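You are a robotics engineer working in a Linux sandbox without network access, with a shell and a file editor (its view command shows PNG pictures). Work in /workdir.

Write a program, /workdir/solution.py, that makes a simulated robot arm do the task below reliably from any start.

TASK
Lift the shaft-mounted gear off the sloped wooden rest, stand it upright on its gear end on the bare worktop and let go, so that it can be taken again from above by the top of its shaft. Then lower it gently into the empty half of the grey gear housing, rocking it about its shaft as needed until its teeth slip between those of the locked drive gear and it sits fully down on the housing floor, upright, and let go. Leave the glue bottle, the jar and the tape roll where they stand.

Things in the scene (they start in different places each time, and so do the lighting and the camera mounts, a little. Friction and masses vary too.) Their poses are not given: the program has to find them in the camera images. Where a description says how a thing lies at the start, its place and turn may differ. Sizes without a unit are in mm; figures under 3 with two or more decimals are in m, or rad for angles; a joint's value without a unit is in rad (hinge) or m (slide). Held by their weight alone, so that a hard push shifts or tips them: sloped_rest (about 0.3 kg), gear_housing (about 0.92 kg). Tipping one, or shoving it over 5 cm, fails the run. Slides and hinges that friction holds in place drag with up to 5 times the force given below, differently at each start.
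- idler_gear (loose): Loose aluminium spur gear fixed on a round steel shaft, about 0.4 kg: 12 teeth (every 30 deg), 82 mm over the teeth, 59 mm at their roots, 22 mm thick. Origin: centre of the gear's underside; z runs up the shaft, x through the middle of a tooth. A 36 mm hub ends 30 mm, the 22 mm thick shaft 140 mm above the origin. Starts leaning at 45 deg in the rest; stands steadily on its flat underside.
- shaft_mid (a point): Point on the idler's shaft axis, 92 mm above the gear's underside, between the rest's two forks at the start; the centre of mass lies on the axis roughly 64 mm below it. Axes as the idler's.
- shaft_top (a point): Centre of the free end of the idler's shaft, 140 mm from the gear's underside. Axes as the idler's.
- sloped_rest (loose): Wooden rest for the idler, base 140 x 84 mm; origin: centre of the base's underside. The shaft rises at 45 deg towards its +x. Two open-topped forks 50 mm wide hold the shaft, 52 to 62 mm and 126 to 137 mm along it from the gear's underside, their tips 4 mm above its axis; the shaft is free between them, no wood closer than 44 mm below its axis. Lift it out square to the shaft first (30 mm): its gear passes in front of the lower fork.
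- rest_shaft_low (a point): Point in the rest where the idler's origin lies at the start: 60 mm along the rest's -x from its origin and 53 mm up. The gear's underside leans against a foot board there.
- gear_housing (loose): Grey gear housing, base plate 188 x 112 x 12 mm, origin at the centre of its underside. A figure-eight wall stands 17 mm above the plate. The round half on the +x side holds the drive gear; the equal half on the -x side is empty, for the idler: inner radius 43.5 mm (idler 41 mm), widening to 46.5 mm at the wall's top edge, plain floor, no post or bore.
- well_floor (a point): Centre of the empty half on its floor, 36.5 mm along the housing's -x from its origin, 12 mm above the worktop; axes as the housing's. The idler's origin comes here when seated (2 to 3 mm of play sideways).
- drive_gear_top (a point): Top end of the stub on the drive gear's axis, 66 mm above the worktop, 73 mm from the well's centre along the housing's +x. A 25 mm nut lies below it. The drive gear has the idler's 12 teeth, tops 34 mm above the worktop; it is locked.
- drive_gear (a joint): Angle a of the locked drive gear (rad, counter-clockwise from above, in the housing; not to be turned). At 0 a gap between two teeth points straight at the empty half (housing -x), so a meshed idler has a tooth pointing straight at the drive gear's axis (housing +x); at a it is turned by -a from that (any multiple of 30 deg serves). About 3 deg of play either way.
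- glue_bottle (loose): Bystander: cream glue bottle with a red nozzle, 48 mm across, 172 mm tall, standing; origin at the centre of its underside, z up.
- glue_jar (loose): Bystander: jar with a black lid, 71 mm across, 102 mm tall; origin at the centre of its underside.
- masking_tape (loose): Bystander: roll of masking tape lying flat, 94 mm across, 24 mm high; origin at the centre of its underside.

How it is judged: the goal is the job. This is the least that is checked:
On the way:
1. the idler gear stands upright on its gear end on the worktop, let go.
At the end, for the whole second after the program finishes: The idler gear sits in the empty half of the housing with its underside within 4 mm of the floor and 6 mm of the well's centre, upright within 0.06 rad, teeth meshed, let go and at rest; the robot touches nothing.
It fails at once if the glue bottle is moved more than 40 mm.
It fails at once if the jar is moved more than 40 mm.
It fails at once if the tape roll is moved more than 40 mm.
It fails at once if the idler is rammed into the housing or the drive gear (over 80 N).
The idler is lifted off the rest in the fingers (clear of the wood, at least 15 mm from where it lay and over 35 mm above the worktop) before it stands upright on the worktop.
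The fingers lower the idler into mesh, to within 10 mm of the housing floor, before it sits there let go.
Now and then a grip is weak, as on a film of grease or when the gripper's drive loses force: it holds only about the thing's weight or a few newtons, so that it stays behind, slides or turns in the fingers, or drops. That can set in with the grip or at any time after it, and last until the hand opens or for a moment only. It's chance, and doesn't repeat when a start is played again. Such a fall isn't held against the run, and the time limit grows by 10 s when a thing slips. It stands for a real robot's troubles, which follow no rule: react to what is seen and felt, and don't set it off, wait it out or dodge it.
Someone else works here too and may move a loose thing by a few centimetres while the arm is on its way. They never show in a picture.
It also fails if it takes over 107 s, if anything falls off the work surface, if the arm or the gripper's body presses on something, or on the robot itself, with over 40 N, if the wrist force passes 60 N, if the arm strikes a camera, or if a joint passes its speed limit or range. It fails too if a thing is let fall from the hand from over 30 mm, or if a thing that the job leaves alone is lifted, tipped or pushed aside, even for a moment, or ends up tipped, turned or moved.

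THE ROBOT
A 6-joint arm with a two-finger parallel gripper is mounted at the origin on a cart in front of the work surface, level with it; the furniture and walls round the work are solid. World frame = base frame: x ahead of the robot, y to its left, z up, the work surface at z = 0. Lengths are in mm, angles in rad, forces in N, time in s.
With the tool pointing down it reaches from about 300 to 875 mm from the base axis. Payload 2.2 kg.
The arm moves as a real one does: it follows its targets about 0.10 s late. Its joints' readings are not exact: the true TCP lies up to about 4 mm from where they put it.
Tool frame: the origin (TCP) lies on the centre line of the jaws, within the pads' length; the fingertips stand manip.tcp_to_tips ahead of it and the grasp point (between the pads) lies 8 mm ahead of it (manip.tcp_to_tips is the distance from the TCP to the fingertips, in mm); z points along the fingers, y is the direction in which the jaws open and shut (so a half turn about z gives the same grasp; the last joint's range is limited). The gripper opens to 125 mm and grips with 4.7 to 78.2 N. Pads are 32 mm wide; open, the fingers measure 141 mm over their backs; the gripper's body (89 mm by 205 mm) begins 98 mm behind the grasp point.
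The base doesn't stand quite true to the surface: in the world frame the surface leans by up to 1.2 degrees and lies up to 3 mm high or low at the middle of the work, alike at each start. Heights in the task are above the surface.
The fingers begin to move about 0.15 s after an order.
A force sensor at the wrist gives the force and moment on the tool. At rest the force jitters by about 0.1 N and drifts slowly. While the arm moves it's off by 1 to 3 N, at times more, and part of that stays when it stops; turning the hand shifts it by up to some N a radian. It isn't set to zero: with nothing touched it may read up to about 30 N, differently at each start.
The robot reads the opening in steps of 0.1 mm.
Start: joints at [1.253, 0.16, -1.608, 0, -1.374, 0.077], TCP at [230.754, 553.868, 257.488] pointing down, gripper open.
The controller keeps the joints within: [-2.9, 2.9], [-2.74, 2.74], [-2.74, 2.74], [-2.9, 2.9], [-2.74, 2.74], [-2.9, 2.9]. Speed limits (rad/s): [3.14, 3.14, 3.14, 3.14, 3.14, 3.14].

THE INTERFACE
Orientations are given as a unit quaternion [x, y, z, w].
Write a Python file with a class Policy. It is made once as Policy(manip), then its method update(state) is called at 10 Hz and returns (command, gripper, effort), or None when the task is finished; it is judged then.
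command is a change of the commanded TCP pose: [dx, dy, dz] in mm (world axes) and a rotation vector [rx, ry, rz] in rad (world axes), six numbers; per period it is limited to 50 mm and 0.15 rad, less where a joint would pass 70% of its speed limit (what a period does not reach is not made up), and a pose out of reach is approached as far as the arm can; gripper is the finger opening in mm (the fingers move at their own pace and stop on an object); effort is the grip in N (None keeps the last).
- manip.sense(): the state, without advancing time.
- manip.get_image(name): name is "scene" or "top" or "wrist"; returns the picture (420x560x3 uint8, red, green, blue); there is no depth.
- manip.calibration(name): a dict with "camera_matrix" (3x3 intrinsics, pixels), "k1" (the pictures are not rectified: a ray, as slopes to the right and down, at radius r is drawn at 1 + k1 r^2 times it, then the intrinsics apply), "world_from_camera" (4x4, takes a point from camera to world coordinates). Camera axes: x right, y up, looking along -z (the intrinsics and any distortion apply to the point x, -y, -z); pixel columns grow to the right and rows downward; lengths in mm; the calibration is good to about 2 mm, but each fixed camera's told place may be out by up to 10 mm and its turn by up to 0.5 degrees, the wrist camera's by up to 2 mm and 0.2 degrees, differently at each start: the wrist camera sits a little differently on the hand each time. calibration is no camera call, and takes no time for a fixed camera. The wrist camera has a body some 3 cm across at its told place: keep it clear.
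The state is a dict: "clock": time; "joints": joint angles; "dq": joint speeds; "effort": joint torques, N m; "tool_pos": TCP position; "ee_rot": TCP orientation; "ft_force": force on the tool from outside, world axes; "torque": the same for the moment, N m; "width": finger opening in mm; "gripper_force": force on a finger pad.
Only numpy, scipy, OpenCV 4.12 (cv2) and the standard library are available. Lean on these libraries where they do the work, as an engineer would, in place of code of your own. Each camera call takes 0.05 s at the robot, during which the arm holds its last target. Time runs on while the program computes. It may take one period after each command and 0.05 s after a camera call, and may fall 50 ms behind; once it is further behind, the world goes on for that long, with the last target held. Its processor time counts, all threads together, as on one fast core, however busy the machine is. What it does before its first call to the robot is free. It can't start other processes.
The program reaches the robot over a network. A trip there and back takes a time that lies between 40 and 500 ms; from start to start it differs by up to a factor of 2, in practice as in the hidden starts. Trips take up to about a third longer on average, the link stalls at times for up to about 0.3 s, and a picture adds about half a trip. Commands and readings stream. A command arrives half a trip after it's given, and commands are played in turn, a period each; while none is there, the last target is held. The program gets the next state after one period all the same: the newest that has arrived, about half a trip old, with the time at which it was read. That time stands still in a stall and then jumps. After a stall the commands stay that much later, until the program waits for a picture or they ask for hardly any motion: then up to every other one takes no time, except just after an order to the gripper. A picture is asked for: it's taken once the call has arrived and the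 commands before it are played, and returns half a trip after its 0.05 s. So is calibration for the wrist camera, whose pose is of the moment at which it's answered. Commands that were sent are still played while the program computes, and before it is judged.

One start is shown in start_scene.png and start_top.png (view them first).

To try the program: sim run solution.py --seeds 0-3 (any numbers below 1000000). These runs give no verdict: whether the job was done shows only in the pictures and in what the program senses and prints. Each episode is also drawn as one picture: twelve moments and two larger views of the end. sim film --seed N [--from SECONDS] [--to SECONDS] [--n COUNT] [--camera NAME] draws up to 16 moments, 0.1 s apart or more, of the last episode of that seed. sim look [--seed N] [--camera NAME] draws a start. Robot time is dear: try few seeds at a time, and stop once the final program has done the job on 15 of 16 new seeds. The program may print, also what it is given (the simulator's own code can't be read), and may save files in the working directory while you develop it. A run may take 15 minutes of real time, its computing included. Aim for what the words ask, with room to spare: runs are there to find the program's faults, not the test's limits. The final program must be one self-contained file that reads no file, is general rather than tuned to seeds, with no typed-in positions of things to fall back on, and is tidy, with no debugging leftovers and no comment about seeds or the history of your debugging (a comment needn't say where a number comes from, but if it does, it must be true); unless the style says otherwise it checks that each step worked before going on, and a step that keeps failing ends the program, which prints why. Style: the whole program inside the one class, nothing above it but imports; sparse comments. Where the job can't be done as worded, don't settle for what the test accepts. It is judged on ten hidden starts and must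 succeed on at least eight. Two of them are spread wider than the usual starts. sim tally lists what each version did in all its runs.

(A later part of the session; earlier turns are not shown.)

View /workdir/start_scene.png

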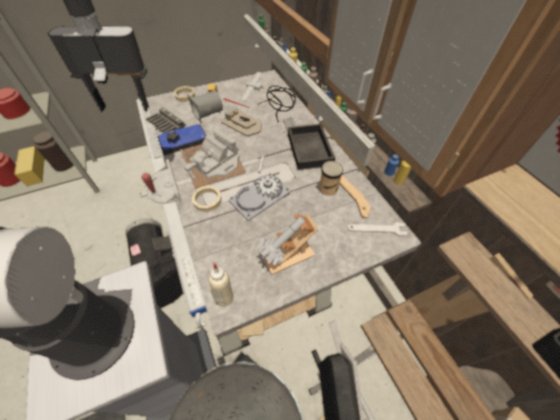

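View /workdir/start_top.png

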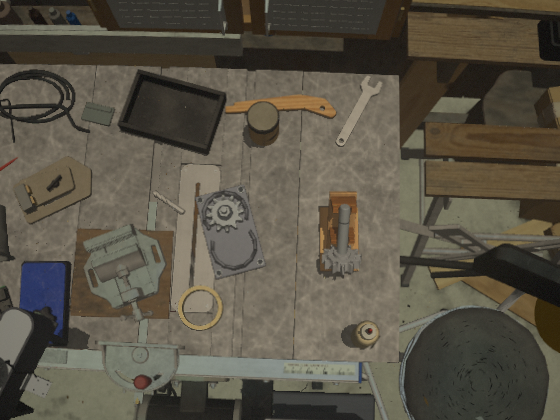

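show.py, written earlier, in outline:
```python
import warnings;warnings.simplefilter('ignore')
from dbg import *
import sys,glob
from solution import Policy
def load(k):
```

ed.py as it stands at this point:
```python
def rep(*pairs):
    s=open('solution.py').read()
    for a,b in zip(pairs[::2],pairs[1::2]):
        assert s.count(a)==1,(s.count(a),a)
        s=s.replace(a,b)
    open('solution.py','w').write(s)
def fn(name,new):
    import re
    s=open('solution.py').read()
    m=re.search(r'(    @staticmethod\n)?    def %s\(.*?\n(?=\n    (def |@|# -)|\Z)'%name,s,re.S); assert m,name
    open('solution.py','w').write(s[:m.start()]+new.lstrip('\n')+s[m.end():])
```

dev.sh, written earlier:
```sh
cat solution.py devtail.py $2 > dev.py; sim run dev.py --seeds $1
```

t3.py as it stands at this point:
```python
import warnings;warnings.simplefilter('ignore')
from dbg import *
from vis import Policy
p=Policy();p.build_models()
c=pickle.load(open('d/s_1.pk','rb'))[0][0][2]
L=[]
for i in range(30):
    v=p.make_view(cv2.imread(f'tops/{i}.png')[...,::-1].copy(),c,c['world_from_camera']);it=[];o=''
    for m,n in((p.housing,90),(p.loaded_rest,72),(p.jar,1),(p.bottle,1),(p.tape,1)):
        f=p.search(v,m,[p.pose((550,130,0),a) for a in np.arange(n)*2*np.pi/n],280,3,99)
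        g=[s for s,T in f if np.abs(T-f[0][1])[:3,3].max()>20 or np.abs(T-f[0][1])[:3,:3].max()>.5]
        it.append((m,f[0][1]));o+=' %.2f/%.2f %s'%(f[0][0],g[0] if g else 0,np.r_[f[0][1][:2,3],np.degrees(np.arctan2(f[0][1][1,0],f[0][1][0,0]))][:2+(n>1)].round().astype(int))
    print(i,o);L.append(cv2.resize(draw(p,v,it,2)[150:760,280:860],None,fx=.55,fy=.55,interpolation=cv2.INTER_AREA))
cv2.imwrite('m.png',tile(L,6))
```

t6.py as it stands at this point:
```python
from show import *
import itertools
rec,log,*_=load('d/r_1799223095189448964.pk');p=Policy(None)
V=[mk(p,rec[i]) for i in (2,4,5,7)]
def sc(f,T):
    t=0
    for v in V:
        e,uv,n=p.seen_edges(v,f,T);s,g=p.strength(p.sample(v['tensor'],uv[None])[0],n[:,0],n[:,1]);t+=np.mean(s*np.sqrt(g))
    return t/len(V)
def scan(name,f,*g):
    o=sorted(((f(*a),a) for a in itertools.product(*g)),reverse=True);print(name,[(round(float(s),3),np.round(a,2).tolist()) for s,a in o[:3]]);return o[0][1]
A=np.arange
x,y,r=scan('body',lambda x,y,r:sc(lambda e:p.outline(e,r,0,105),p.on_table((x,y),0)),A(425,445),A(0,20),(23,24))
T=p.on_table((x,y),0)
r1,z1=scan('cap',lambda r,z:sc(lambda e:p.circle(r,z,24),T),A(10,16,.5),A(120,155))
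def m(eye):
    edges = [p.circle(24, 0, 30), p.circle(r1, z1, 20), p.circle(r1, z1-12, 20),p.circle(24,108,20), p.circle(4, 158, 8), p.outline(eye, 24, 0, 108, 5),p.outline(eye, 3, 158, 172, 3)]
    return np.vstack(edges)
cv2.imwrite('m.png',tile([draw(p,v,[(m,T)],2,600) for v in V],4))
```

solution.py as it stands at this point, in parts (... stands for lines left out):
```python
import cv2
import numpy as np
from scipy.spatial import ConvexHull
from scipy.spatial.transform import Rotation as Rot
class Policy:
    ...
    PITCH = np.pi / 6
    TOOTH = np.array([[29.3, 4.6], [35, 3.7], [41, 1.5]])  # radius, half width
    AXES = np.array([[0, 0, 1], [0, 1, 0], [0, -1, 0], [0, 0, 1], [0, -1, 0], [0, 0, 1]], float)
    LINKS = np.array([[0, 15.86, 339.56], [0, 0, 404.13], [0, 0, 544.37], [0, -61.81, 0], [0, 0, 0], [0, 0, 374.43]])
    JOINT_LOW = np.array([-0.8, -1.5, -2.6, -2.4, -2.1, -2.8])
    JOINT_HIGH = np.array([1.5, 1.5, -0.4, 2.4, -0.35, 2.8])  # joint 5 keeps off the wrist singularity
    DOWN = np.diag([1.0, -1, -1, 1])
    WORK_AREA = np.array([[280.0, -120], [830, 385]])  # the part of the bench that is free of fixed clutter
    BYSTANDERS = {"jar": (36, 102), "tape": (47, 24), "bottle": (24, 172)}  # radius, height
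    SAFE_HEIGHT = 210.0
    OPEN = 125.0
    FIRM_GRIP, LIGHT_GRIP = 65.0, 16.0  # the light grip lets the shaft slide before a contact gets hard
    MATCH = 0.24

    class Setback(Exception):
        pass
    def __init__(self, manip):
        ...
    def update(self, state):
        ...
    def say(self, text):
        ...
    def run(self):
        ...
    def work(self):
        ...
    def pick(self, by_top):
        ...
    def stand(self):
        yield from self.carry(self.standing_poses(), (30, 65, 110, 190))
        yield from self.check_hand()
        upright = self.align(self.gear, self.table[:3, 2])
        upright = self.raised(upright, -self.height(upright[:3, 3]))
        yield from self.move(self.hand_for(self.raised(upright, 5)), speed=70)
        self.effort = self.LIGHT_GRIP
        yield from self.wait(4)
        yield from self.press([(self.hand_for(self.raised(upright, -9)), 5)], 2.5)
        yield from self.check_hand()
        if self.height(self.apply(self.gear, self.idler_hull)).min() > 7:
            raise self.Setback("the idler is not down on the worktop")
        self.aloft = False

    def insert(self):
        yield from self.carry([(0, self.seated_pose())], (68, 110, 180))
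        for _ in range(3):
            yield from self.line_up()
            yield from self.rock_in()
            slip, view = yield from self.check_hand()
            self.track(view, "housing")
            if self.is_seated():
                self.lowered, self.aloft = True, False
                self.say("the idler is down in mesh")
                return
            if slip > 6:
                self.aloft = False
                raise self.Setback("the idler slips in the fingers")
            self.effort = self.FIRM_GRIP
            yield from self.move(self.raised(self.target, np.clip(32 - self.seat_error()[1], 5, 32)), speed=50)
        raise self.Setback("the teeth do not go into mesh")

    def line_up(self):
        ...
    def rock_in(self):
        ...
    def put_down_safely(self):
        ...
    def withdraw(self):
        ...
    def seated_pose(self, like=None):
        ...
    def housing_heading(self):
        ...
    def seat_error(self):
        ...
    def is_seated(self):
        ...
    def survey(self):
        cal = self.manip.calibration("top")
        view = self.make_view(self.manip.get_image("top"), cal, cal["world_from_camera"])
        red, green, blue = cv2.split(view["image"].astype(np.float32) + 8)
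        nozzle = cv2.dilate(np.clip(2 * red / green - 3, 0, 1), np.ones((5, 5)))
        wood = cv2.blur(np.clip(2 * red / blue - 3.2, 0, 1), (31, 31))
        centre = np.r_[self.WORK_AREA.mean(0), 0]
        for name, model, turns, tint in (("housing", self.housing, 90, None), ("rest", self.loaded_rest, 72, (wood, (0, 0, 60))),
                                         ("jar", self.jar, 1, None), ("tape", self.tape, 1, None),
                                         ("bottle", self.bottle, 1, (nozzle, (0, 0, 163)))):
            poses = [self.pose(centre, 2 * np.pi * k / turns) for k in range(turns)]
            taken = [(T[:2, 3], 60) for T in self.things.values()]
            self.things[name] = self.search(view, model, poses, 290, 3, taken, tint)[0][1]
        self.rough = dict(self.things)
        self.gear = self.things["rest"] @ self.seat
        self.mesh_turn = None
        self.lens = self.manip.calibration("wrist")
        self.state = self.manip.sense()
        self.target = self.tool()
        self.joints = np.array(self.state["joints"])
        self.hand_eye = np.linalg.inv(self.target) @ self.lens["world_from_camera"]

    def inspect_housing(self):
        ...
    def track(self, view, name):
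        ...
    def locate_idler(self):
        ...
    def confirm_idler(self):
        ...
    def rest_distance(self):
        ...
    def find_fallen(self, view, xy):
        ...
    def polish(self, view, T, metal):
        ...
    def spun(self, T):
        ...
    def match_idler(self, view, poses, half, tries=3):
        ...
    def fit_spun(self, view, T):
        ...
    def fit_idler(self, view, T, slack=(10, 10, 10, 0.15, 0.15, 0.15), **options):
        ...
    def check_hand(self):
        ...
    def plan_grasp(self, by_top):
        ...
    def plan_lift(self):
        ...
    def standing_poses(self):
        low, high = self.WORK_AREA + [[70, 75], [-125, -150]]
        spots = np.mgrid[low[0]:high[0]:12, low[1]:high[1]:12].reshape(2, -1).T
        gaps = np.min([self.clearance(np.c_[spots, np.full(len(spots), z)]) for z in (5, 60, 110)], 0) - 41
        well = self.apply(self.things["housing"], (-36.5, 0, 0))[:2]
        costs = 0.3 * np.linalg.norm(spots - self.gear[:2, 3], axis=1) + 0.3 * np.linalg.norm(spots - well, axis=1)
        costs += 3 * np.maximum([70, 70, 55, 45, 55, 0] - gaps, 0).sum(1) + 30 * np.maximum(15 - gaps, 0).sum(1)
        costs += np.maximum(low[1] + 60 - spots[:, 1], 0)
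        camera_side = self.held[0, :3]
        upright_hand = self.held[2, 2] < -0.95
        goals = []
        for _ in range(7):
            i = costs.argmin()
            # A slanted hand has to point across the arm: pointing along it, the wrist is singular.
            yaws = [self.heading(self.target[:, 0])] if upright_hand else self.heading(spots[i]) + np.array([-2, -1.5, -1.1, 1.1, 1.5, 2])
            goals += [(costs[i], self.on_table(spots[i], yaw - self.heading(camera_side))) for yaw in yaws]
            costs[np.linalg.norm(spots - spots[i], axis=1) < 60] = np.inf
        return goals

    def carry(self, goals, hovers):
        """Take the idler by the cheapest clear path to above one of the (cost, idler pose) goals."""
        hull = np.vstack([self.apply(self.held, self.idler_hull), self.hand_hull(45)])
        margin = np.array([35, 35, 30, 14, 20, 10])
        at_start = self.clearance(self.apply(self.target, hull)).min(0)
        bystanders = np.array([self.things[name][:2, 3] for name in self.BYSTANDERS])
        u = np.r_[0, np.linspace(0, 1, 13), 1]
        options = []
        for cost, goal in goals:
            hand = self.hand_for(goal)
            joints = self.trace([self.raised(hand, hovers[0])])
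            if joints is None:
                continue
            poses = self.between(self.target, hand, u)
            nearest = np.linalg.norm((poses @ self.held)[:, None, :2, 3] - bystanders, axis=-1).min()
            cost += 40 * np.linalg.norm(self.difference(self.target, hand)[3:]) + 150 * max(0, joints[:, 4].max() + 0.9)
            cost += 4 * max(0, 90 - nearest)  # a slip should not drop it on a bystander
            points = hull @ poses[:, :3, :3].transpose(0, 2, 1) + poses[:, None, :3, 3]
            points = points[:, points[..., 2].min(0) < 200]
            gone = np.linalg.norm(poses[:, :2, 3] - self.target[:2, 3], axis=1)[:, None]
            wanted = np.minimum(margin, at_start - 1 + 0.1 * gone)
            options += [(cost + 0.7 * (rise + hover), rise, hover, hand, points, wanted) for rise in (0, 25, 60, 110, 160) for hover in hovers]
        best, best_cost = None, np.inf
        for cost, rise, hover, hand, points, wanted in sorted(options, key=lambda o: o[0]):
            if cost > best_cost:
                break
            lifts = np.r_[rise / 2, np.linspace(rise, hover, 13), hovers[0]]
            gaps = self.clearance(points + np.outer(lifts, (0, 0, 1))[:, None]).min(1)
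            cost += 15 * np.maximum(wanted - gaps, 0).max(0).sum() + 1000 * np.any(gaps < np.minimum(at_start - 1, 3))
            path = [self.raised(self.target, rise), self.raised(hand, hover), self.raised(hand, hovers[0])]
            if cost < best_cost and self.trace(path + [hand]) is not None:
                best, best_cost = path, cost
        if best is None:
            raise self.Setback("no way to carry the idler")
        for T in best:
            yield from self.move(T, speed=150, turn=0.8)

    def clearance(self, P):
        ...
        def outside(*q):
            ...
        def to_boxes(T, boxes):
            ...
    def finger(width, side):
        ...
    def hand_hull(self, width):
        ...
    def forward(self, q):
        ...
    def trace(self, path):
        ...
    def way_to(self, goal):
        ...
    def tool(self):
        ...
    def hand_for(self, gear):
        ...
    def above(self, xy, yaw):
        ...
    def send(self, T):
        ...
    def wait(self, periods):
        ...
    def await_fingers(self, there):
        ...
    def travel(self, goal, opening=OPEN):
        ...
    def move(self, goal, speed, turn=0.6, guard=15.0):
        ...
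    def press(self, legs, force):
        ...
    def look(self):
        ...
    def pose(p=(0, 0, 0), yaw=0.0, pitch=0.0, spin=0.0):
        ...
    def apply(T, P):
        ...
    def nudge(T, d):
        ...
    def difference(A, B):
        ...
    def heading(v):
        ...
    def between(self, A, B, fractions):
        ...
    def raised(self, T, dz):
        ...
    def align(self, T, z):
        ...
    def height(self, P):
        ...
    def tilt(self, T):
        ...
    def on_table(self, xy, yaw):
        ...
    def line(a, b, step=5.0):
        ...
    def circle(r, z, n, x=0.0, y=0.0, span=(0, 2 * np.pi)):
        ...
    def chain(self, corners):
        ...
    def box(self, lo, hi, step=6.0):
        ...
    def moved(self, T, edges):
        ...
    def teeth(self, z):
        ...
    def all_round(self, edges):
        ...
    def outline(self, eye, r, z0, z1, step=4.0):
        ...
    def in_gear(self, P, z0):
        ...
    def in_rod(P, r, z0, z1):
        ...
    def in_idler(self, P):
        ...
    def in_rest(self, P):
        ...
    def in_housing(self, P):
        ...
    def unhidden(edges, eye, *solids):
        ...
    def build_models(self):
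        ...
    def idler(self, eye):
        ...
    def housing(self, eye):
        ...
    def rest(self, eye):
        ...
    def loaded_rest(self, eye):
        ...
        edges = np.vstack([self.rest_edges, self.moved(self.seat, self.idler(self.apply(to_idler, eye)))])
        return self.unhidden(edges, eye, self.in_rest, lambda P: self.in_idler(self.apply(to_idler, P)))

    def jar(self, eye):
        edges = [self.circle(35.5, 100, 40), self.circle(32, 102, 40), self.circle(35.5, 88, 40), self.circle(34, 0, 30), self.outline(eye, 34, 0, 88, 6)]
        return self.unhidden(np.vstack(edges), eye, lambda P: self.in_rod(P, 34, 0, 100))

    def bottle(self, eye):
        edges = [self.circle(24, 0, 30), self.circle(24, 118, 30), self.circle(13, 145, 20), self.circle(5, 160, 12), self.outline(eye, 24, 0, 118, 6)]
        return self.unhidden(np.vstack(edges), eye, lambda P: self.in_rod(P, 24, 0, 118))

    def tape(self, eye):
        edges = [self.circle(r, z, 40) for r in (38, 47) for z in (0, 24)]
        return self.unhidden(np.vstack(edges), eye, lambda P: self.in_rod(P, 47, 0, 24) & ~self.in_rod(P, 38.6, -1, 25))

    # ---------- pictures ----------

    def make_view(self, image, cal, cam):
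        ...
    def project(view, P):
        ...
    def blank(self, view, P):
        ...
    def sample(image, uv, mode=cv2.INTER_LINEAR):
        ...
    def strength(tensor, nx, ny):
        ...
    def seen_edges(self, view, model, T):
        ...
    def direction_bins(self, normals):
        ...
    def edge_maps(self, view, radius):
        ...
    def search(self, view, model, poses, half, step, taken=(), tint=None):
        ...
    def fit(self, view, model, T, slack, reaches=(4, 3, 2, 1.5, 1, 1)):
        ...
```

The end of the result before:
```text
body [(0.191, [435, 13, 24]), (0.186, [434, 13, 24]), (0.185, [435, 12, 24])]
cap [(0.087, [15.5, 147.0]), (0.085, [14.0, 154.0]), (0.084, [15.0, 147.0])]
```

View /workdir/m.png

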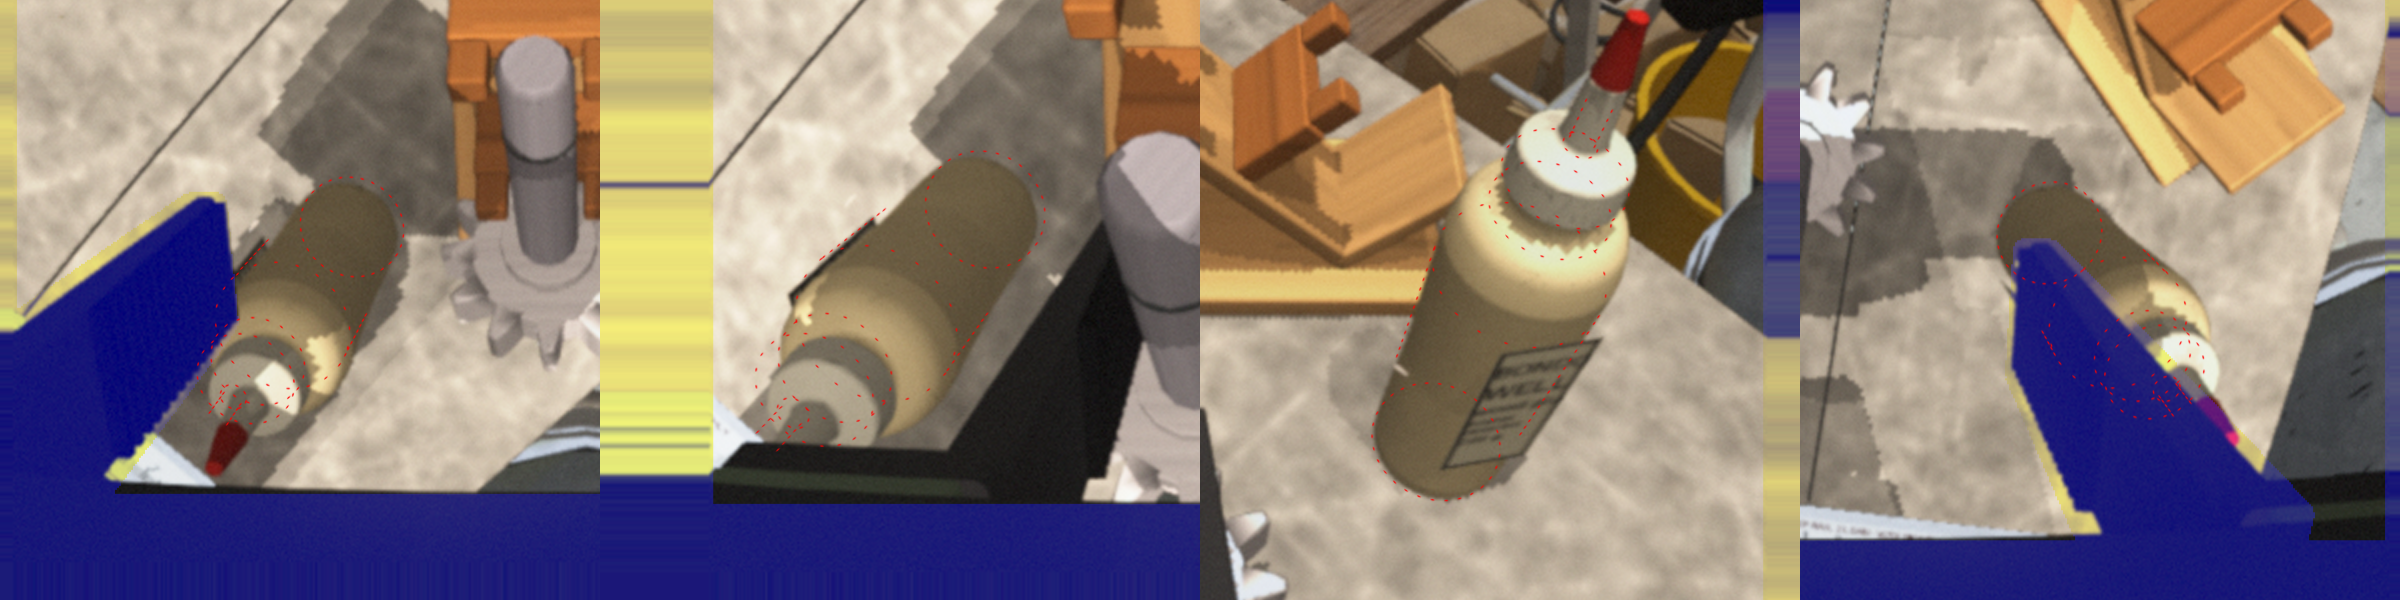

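```bash
cd /workdir; cat > t7.py <<'E'
from show import *
from scipy.optimize import least_squares
rec,log,*_=load('d/r_1799223095189448964.pk');p=Policy(None)
V=[mk(p,rec[i]) for i in (2,5,6,7)];O=[]
for v in V:
    im=v['image'].astype(int);m=(im[...,0]>2.5*im[...,1])&(im[...,0]>70)&(im[...,2]>.7*im[...,1])
    n,l,st,c=cv2.connectedComponentsWithStats(m.astype('u1'));k=1+st[1:,4].argmax();yx=np.argwhere(l==k)[:,::-1]
    b=p.project(v,np.array([435.,13,0]));d=np.linalg.norm(yx-b,axis=1);O.append(yx[d>d.max()-5].mean(0));print(O[-1],st[k])
f=least_squares(lambda x:np.concatenate([p.project(v,x)-o for v,o in zip(V,O) if o[1]>5]),[435,13,170]);print(f.x,f.fun,p.height(f.x))
E
python3 t7.py
```

```text
[100.89 372.  ] [ 98 350  19  26 257]
[494.63  40.43] [472  38  28  41 500]
[512.81   1.48] [488   0  30  32 499]
[480.33 334.25] [463 314  20  24 155]
[436.91   8.99 185.98] [ 0.39 -0.51  0.01 -0.14 -0.12  0.63] 191.00983977469573
```

```bash
cd /workdir; sed -i 's/^T=p.on_table((x,y),0)/T=p.on_table((436,10.5),0)/; s/A(120,155)/A(140,165)/' t6.py; python3 t6.py
python3 - <<'E'
from ed import *
fn('bottle','''
    def bottle(self, eye):
        edges = [self.circle(24, 0, 30), self.circle(24, 115, 24), self.circle(13.5, 142, 16), self.circle(13.5, 154, 20), self.circle(5, 172, 8),
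                 self.outline(eye, 24, 0, 115, 5), self.outline(eye, 4.5, 160, 190, 4)]
        return self.unhidden(np.vstack(edges), eye, lambda P: self.in_rod(P, 23.5, 0, 122) | self.in_rod(P, 13.5, 0, 154))
''')
rep('"bottle": (24, 172)}  # radius, height','"bottle": (24, 192)}  # radius, height (the bottle\'s as seen, to the nozzle\'s tip)','SAFE_HEIGHT = 210.0','SAFE_HEIGHT = 228.0','(nozzle, (0, 0, 163))','(nozzle, (0, 0, 180))','.min(0) < 200]','.min(0) < 230]','(0, 25, 60, 110, 160)','(0, 25, 60, 110, 175)','(30, 65, 110, 190)','(30, 65, 115, 220)','(68, 110, 180)','(68, 115, 210)')
E
cat > t3.py <<'E'
from show import *
c=pickle.load(open('d/s_1.pk','rb'))[0][0][2]
st=load('1')[0][1]['state']
L=[]
class M:
    def calibration(s,n): return c
    def get_image(s,n): return cv2.imread(f'tops/{i}.png')[...,::-1].copy()
    def sense(s): return st
for i in range(30):
    p=Policy(M());p.state=st;p.survey();v=p.make_view(M().get_image(0),c,c['world_from_camera'])
    g=p.things['rest']@p.seat;p.held=np.linalg.inv(g@p.pose((0,0,88),pitch=-np.pi/4)@p.DOWN@p.pose((0,0,-8)))@g
    p.hand_eye=load('1')[5];p.target=p.above((500,100),0);p.joints=np.array([.3,0,-1.8,0,-1.3,.3]);p.gear=g
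    gr,o=p.plan_grasp(False);p.joints=p.trace([gr])[-1];p.target=p.nudge(gr,np.r_[p.plan_lift(),0,0,0]);p.held=np.linalg.inv(gr)@g;p.gear=p.target@p.held
    path=[]
    def mv(T,**k): path.append(T);return [];
    p.move=mv;t=time.time();list(p.carry(p.standing_poses(),(30,65,115,220)));t=time.time()-t
    G=[T@p.held for T in path];print(i,o,gr[2,2].round(2),'%.2fs'%t,G[0][2,3].round(),G[1][:3,3].round(),path[1][:3,2],(p.clearance(p.apply(p.raised(G[2],-30),p.idler_hull)).min(0)).round())
    L.append(cv2.resize(draw(p,v,[(getattr(p,n),T) for n,T in p.things.items()]+[(p.idler,p.raised(G[2],-30))],2)[150:760,280:860],None,fx=.55,fy=.55,interpolation=cv2.INTER_AREA))
cv2.imwrite('m.png',tile(L,6))
E
python3 t3.py
```

View /workdir/m.png

```text
body [(0.191, [435, 13, 24]), (0.186, [434, 13, 24]), (0.185, [435, 12, 24])]
cap [(0.137, [14.5, 153.0]), (0.136, [14.0, 153.0]), (0.13, [14.5, 154.0])]
0 125.0 -1.0 0.26s 103.0 [350. 159.  65.] [ 0.55 -0.44 -0.71] [129. 309.  92.  25. 108. 184.]
1 125.0 -1.0 0.21s 78.0 [662.  99.  30.] [ 0.41 -0.58 -0.71] [236. 140.  61.  39.  55. 245.]
2 125.0 -1.0 0.21s 103.0 [470. 159.  65.] [ 0.1   0.7  -0.71] [226.  82.  94.  46.  59. 184.]
3 125.0 -1.0 0.25s 103.0 [398. 147.  30.] [ 0.08  0.7  -0.71] [ 69. 282. 110.  45. 127. 196.]
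4 125.0 -1.0 0.26s 188.0 [698.  -9.  30.] [ 0.06  0.7  -0.71] [108. 384. 204. 216.  55. 353.]
5 125.0 -1.0 0.19s 103.0 [350. 183.  65.] [ 0.58 -0.41 -0.71] [119. 346.  94.  57.  57. 161.]
6 125.0 -1.0 0.26s 103.0 [482. 207.  30.] [ 0.05  0.71 -0.71] [230. 151.  61.  50.  59. 137.]
7 125.0 -1.0 0.21s 103.0 [350. 219.  30.] [-0.06  0.7  -0.71] [380.  72.  70. 105.  64. 125.]
8 125.0 -1.0 0.25s 103.0 [482. 147.  30.] [-0.47  0.53 -0.71] [218. 100. 116.  46.  54. 196.]
9 125.0 -1.0 0.28s 103.0 [350. 171.  65.] [ 0.56 -0.43 -0.71] [ 94.  70. 380.  15. 153. 172.]
10 125.0 -1.0 0.21s 103.0 [434. 159.  30.] [ 0.52 -0.48 -0.71] [268.  79.  99.  50.  61. 184.]
11 125.0 -1.0 0.33s 188.0 [590.  15.  30.] [ 0.34 -0.62 -0.71] [162. 260. 158.  52. 179. 329.]
12 125.0 -1.0 0.19s 138.0 [386. 159.  30.] [ 0.54 -0.46 -0.71] [ 81.  80. 324.  58.  58. 184.]
13 125.0 -1.0 0.19s 103.0 [494. 159.  65.] [ 0.5  -0.5  -0.71] [ 98. 126. 269.  47.  54. 184.]
14 125.0 -1.0 0.22s 103.0 [386. 159.  30.] [-0.22  0.67 -0.71] [307.  75.  99.  49. 225. 184.]
15 125.0 -1.0 0.20s 103.0 [374. 135.  65.] [ 0.52 -0.48 -0.71] [320.  76. 157.  49.  55. 208.]
16 125.0 -1.0 0.18s 103.0 [458. 123.  30.] [ 0.15  0.69 -0.71] [101.  98. 291.  54.  62. 220.]
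17 125.0 -1.0 0.35s 138.0 [698. -45.  65.] [ 0.28 -0.65 -0.71] [313.  93. 236.  47. 288. 388.]
18 125.0 -1.0 0.20s 103.0 [410. 147.  30.] [ 0.51 -0.48 -0.71] [ 79.  95. 292.  76. 119. 196.]
19 125.0 -1.0 0.21s 103.0 [410. 159.  65.] [ 0.53 -0.47 -0.71] [264.  74. 115.  77.  58. 184.]
20 125.0 -1.0 0.20s 103.0 [422. 147.  65.] [ 0.1   0.7  -0.71] [100.  79. 333.  43.  86. 196.]
21 125.0 -1.0 0.19s 103.0 [434. 159.  30.] [ 0.52 -0.48 -0.71] [247.  71. 129.  46. 116. 184.]
22 125.0 -1.0 0.23s 103.0 [458. 147.  65.] [ 0.11  0.7  -0.71] [121.  79. 226.  45.  61. 196.]
23 125.0 -1.0 0.20s 103.0 [410. 159.  30.] [ 0.53 -0.47 -0.71] [316.  72. 102.  46. 122. 184.]
24 125.0 -1.0 0.19s 103.0 [554. 111.  30.] [ 0.44 -0.55 -0.71] [ 72. 141. 140.  56.  67. 232.]
25 125.0 -1.0 0.20s 103.0 [386. 171.  30.] [ 0.55 -0.45 -0.71] [ 96.  72. 360.  44.  69. 172.]
26 90.0 -1.0 0.25s 78.0 [494. 171.  65.] [-0.18  0.68 -0.71] [227. 148.  63.  77.  64. 172.]
27 125.0 -1.0 0.20s 103.0 [434. 183.  30.] [ 0.54 -0.46 -0.71] [ 92.  82. 305.  56. 120. 160.]
28 60.0 -1.0 0.23s 103.0 [386.  99.  30.] [ 0.47 -0.53 -0.71] [132. 287.  63.  52.  58. 244.]
29 125.0 -1.0 0.19s 103.0 [374. 171.  65.] [ 0.55 -0.44 -0.71] [ 70.  83. 361.  55.  56. 172.]
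```

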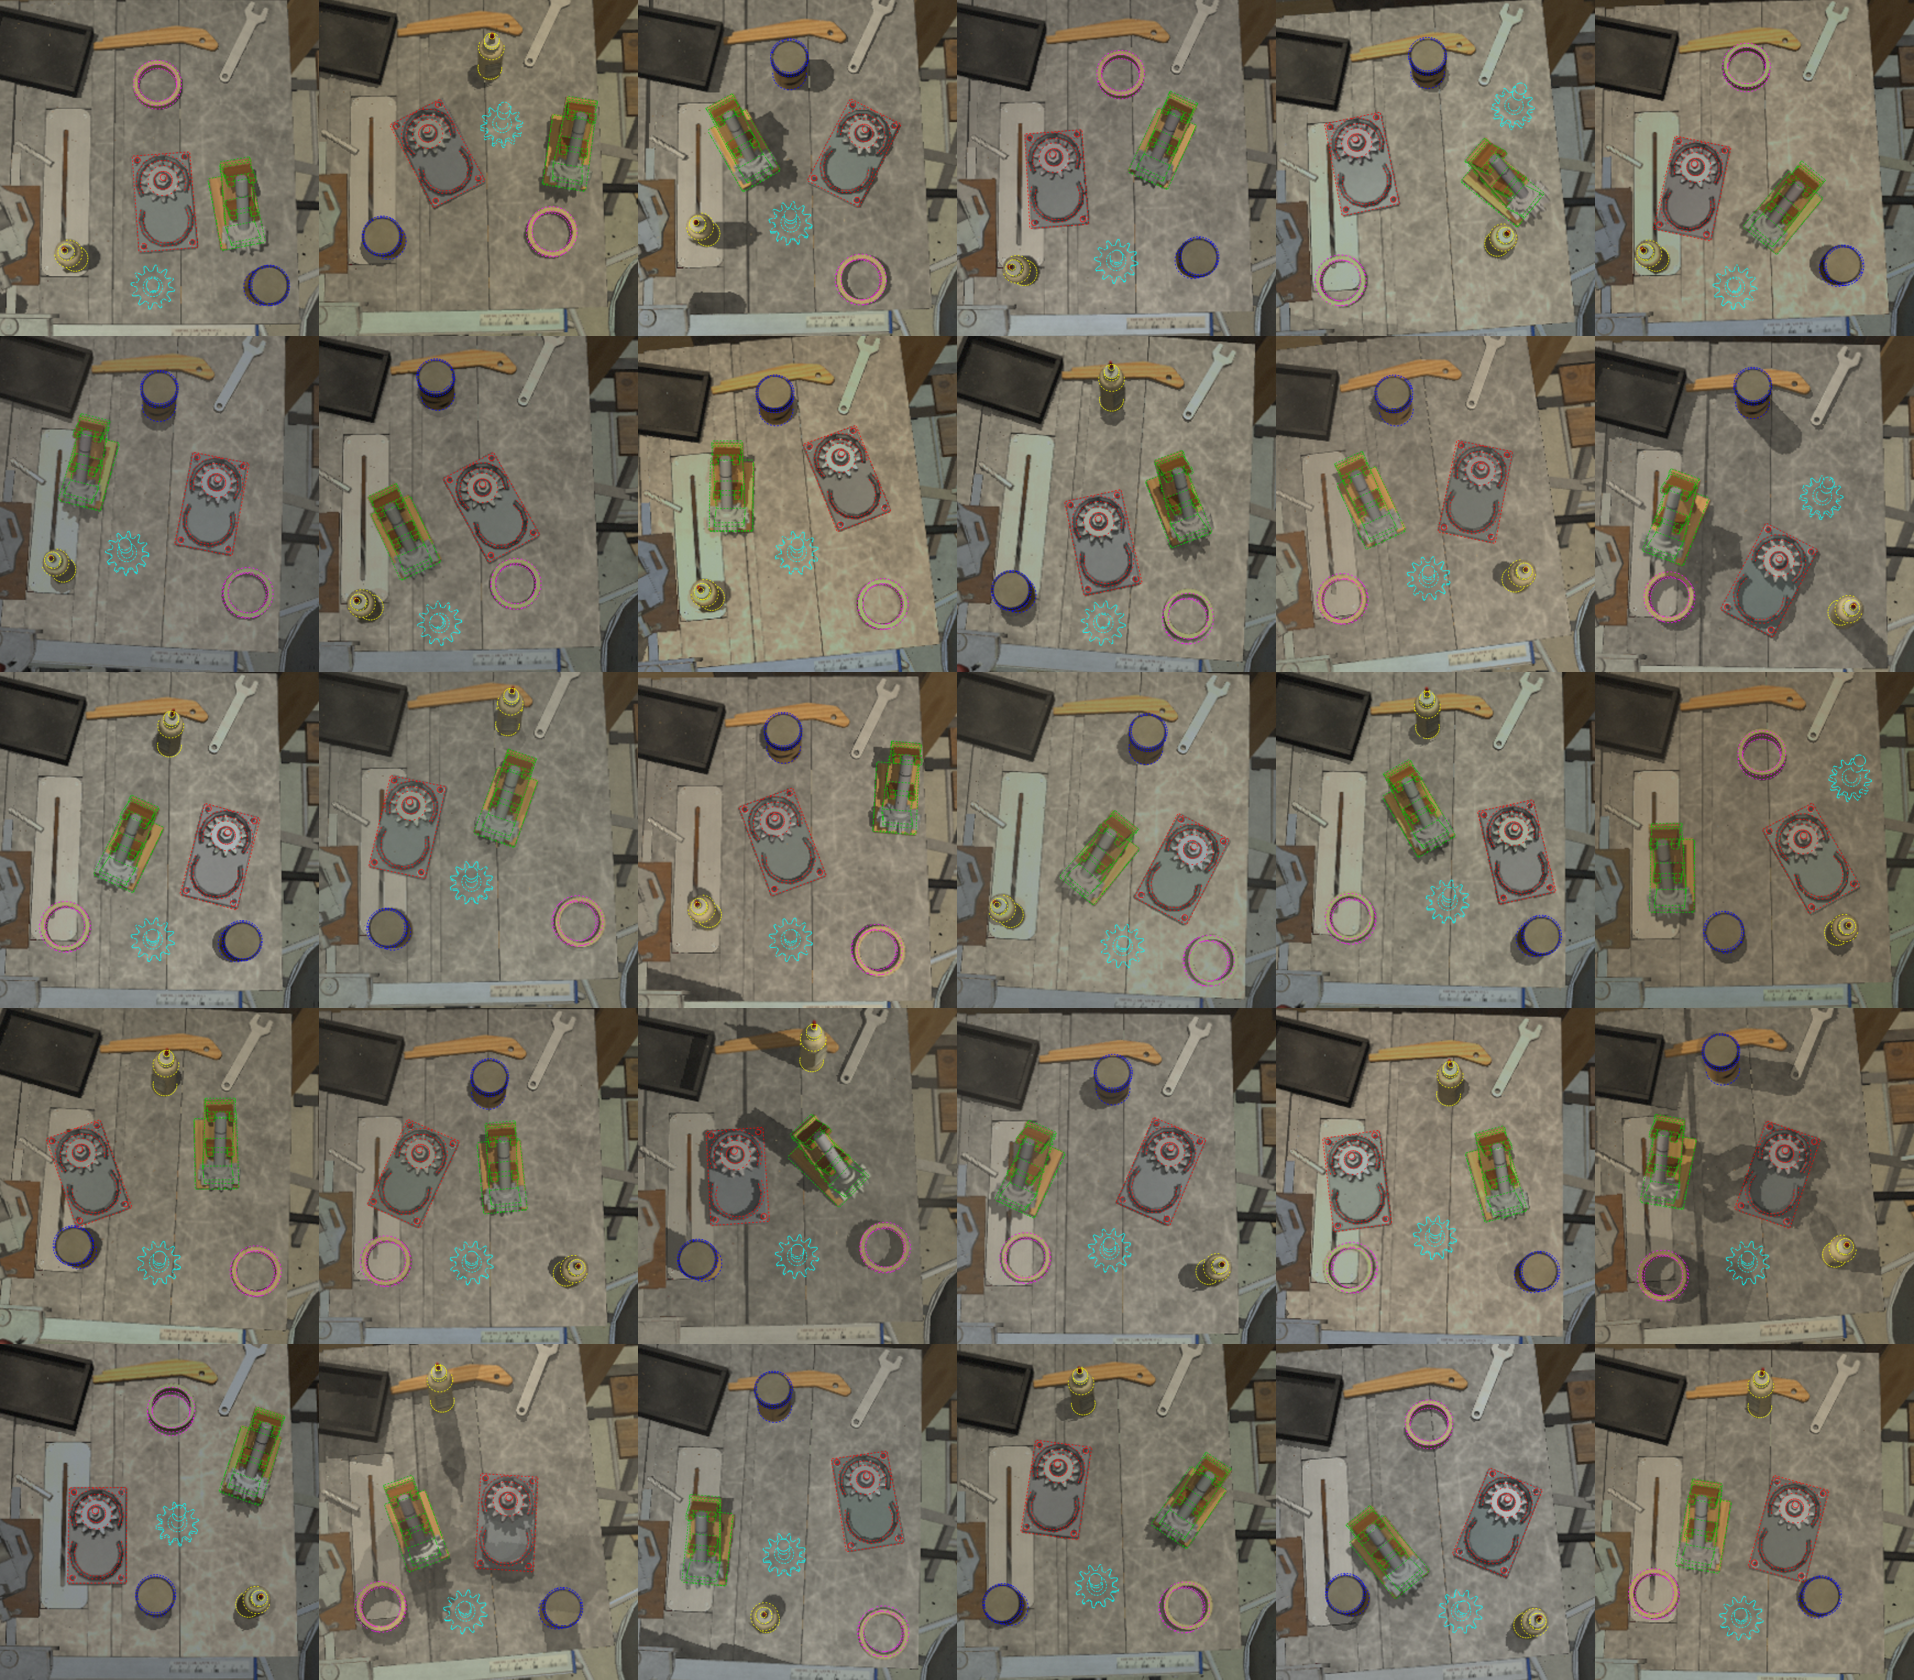

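```bash
cd /workdir; python3 - <<'E'
from ed import *
rep('[-125, -150]','[-140, -150]','self.circle(13.5, 142, 16), self.circle(13.5, 154, 20)','self.circle(14, 141, 16), self.circle(14, 153, 20)','self.in_rod(P, 13.5, 0, 154)','self.in_rod(P, 14, 0, 153)')
E
cat > fA.py <<'E'
    once=True
    def stand(s):
        if not s.once:
            yield from _P.stand(s); return
        s.once=False
        yield from s.carry(s.standing_poses(),(60,115,220))
        yield from s.check_hand()
        y=s.target[:3,1]; c=s.gear[:3,3]
        G=max((s.nudge(s.gear,np.r_[0,0,0,k*y*1.15]) for k in(1,-1)),key=lambda G:-s.hand_for(G)[2,2])
        G[:2,3]-=45*G[:2,2]
        yield from s.move(s.hand_for(G),speed=100)
        G=s.raised(G,4-s.height(s.apply(G,s.idler_hull)).min())
        yield from s.move(s.hand_for(G),speed=60)
        yield from s.wait(4)
        s.aloft=False; s.opening=100.;H=s.held;s.held=None
        yield from s.wait(10)
        s.gear=s.on_table(c[:2],0)
        s.say('FAULT left lying')
        raise s.Setback('fault')
E
cat > fB.py <<'E'
    n=0
    def rock_in(s):
        s.n+=1
        if s.n==1:
            s.say('FAULT dropped askew')
            yield from s.move(s.nudge(s.target,np.r_[-14*s.things['housing'][:3,0]+9*s.things['housing'][:3,1]+[0,0,-2],0,0,.1]),speed=40)
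            yield from s.wait(3)
            s.aloft=False; raise s.Setback('fault')
        if s.n==2:
            s.say('FAULT phase'); s.mesh_turn+=.16
            yield from s.move(s.hand_for(s.raised(s.seated_pose(s.gear),28)),speed=40)
            yield from _P.rock_in(s); s.mesh_turn-=.16
        else: yield from _P.rock_in(s)
E
cat > fC.py <<'E'
    n=0
    def plan_lift(s):
        s.n+=1
        if s.n==1: s.effort=4.7; s.say('FAULT limp at lift')
        return _P.plan_lift(s)
    k=0
    def carry(s,*a):
        s.k+=1
        if s.k==1: s.effort=4.7; s.say('FAULT limp in carry')
        yield from _P.carry(s,*a)
E
sh dev.sh 5 fA.py; sh dev.sh 6 fB.py;  sh dev.sh 7 fC.py
```

```text
seed 5: stopped at 107.01 s: out of time (107.01 s, 17.66 s of it while the program computed)
  peaks (forces smoothed over 0.04 s; joint_speed as a share of its limit): {'wrist_N': 6.28, 'joint_speed': 0.44}
  printed:
    FILE d/r_1799223295734314424.pk
       grasp [481.  75. 113.] [ 0.01 -0.   -1.  ] 125.0
       lift [-14.  13.  25.]
       hand slip 1.0 score 0.43 gear [420. 129.] 77.0 q [ 0.29 -0.06 -2.06 -0.01 -1.13  1.03]
     12.2 s  holding the idler by the middle of its shaft
       hand slip 0.3 score 0.51 gear [350. 183.] 60.4 q [ 1.28 -0.18 -2.47 -0.77 -1.27  2.29]
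     20.2 s  FAULT left lying
     20.2 s  setback: fault
     52.2 s  setback: the idler is not found
     78.5 s  setback: the idler is not found
seed 5 drawn, picture: /workdir/pics/film_9_5.png
1 run
seed 6: ran (96.48 s, 5.51 s of it while the program computed)
  peaks (forces smoothed over 0.04 s; joint_speed as a share of its limit): {'wrist_N': 12.16, 'joint_speed': 0.56}
  printed:
    FILE d/r_1799223428469140434.pk
       grasp [610. 266. 113.] [-0.  0. -1.] 125.0
       lift [-19.   3.  25.]
     12.2 s  setback: the idler slipped out of the fingers
       grasp [603. 266. 120.] [ 0.16 -0.02 -0.99] 125.0
       lift [-19.   4.  25.]
       hand slip 1.0 score 0.49 gear [534. 278.] 72.5 q [ 0.57  0.24 -1.76 -0.12 -1.03  0.78]
     23.6 s  holding the idler by the middle of its shaft
       hand slip 3.5 score 0.53 gear [458. 170.] 33.4 q [-0.16  0.08 -2.12  0.86 -1.18 -2.07]
       hand slip 1.0 score 0.51 gear [458. 170.] -1.2 q [-0.16  0.14 -2.14  0.89 -1.13 -2.14]
     37.8 s  the idler stands on the worktop
       grasp [457. 170. 118.] [ 0.   -0.01 -1.  ] 125.0
       lift [ 0.  0. 28.]
       hand slip 0.9 score 0.58 gear [458. 168.] 27.3 q [ 0.46 -0.03 -2.02 -0.02 -1.15 -0.01]
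     44.1 s  holding the idler by the top of its shaft
       hand slip 0.2 score 0.57 gear [526.  22.] 80.3 q [ 0.14  0.03 -1.86 -0.01 -1.27  0.27]
       hand slip 0.3 score 0.57 gear [524.  22.] 40.8 q [ 0.14  0.06 -1.91 -0.01 -1.19  0.27]
     49.0 s  FAULT dropped askew
     50.1 s  setback: fault
       grasp [520.  28. 149.] [-0.03 -0.   -1.  ] 125.0
     56.5 s  setback: the fingers did not close on the shaft
       grasp [526.  25. 143.] [-0.09  0.   -1.  ] 125.0
     63.2 s  setback: the fingers did not close on the shaft
       grasp [533.  20. 139.] [-0.13  0.04 -0.99] 125.0
       lift [ 0.  0. 28.]
       hand slip 0.7 score 0.45 gear [517.  26.] 49.3 q [ 0.08  0.19 -1.74  0.06 -1.34  0.37]
     71.5 s  holding the idler by the top of its shaft
       hand slip 1.6 score 0.48 gear [522.  23.] 78.8 q [ 0.14 -0.01 -1.89 -0.01 -1.24  0.27]
       hand slip 0.6 score 0.54 gear [524.  22.] 40.5 q [ 0.15 -0.   -1.96 -0.03 -1.14  0.29]
     75.2 s  FAULT phase
     77.9 s  tooth on tooth: rocking
     80.3 s  tooth on tooth: rocking
     82.8 s  tooth on tooth: rocking
     85.3 s  tooth on tooth: rocking
       hand slip 1.6 score 0.54 gear [525.  22.] 12.2 q [ 0.16 -0.01 -2.03 -0.04 -1.05  0.28]
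     91.9 s  idler to seat: 1.4 mm aside, -0.8 mm up, tilt 0.005, twist 0.015
     91.9 s  the idler is down in mesh
     94.9 s  idler to seat: 1.3 mm aside, -1.6 mm up, tilt 0.005, twist 0.017
     94.9 s  done: the idler is seated, meshed and let go
seed 6 drawn, picture: /workdir/pics/film_10_6.png
1 run
seed 7: ran (62.43 s, 5.67 s of it while the program computed)
  peaks (forces smoothed over 0.04 s; joint_speed as a share of its limit): {'wrist_N': 10.01, 'joint_speed': 0.35}
  printed:
    FILE d/r_1799223558890211138.pk
       grasp [492. 247. 116.] [ 0.  0. -1.] 125.0
     11.0 s  FAULT limp at lift
       hand slip 42.1 score 0.28 gear [450. 226.] 54.5 q [ 0.55  0.09 -1.92 -0.   -1.14  0.07]
     13.6 s  setback: the idler slips in the fingers
       grasp [481. 242. 165.] [-0.26 -0.13 -0.96] 125.0
       hand slip 1.2 score 0.55 gear [430. 218.] 77.7 q [ 0.54  0.28 -1.62  0.02 -1.53  0.32]
     22.1 s  holding the idler by the top of its shaft
     22.1 s  FAULT limp in carry
       hand slip 2.8 score 0.37 gear [352. 184.] 28.0 q [ 0.6  -0.27 -2.23 -0.   -1.19  0.39]
       hand slip 2.7 score 0.54 gear [352. 184.] 0.8 q [ 0.59 -0.23 -2.25  0.01 -1.14  0.38]
     40.3 s  the idler stands on the worktop
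       grasp [349. 184. 117.] [ 0.03 -0.01 -1.  ] 125.0
       hand slip 0.6 score 0.55 gear [352. 184.] 27.2 q [ 0.63 -0.29 -2.26 -0.03 -1.16  0.37]
     46.2 s  holding the idler by the top of its shaft
       hand slip 0.2 score 0.52 gear [516.  65.] 80.7 q [ 0.22 -0.01 -1.9  -0.01 -1.24 -0.26]
       hand slip 0.1 score 0.52 gear [515.  63.] 40.3 q [ 0.22  0.02 -1.95 -0.01 -1.16 -0.26]
       hand slip 0.4 score 0.51 gear [514.  64.] 11.1 q [ 0.22  0.05 -1.97 -0.01 -1.1  -0.26]
     57.9 s  idler to seat: 0.2 mm aside, -1.4 mm up, tilt 0.005, twist 0.007
     57.9 s  the idler is down in mesh
     60.8 s  idler to seat: 0.4 mm aside, -0.7 mm up, tilt 0.004, twist 0.009
     60.8 s  done: the idler is seated, meshed and let go
seed 7 drawn, picture: /workdir/pics/film_11_7.png
1 run
```

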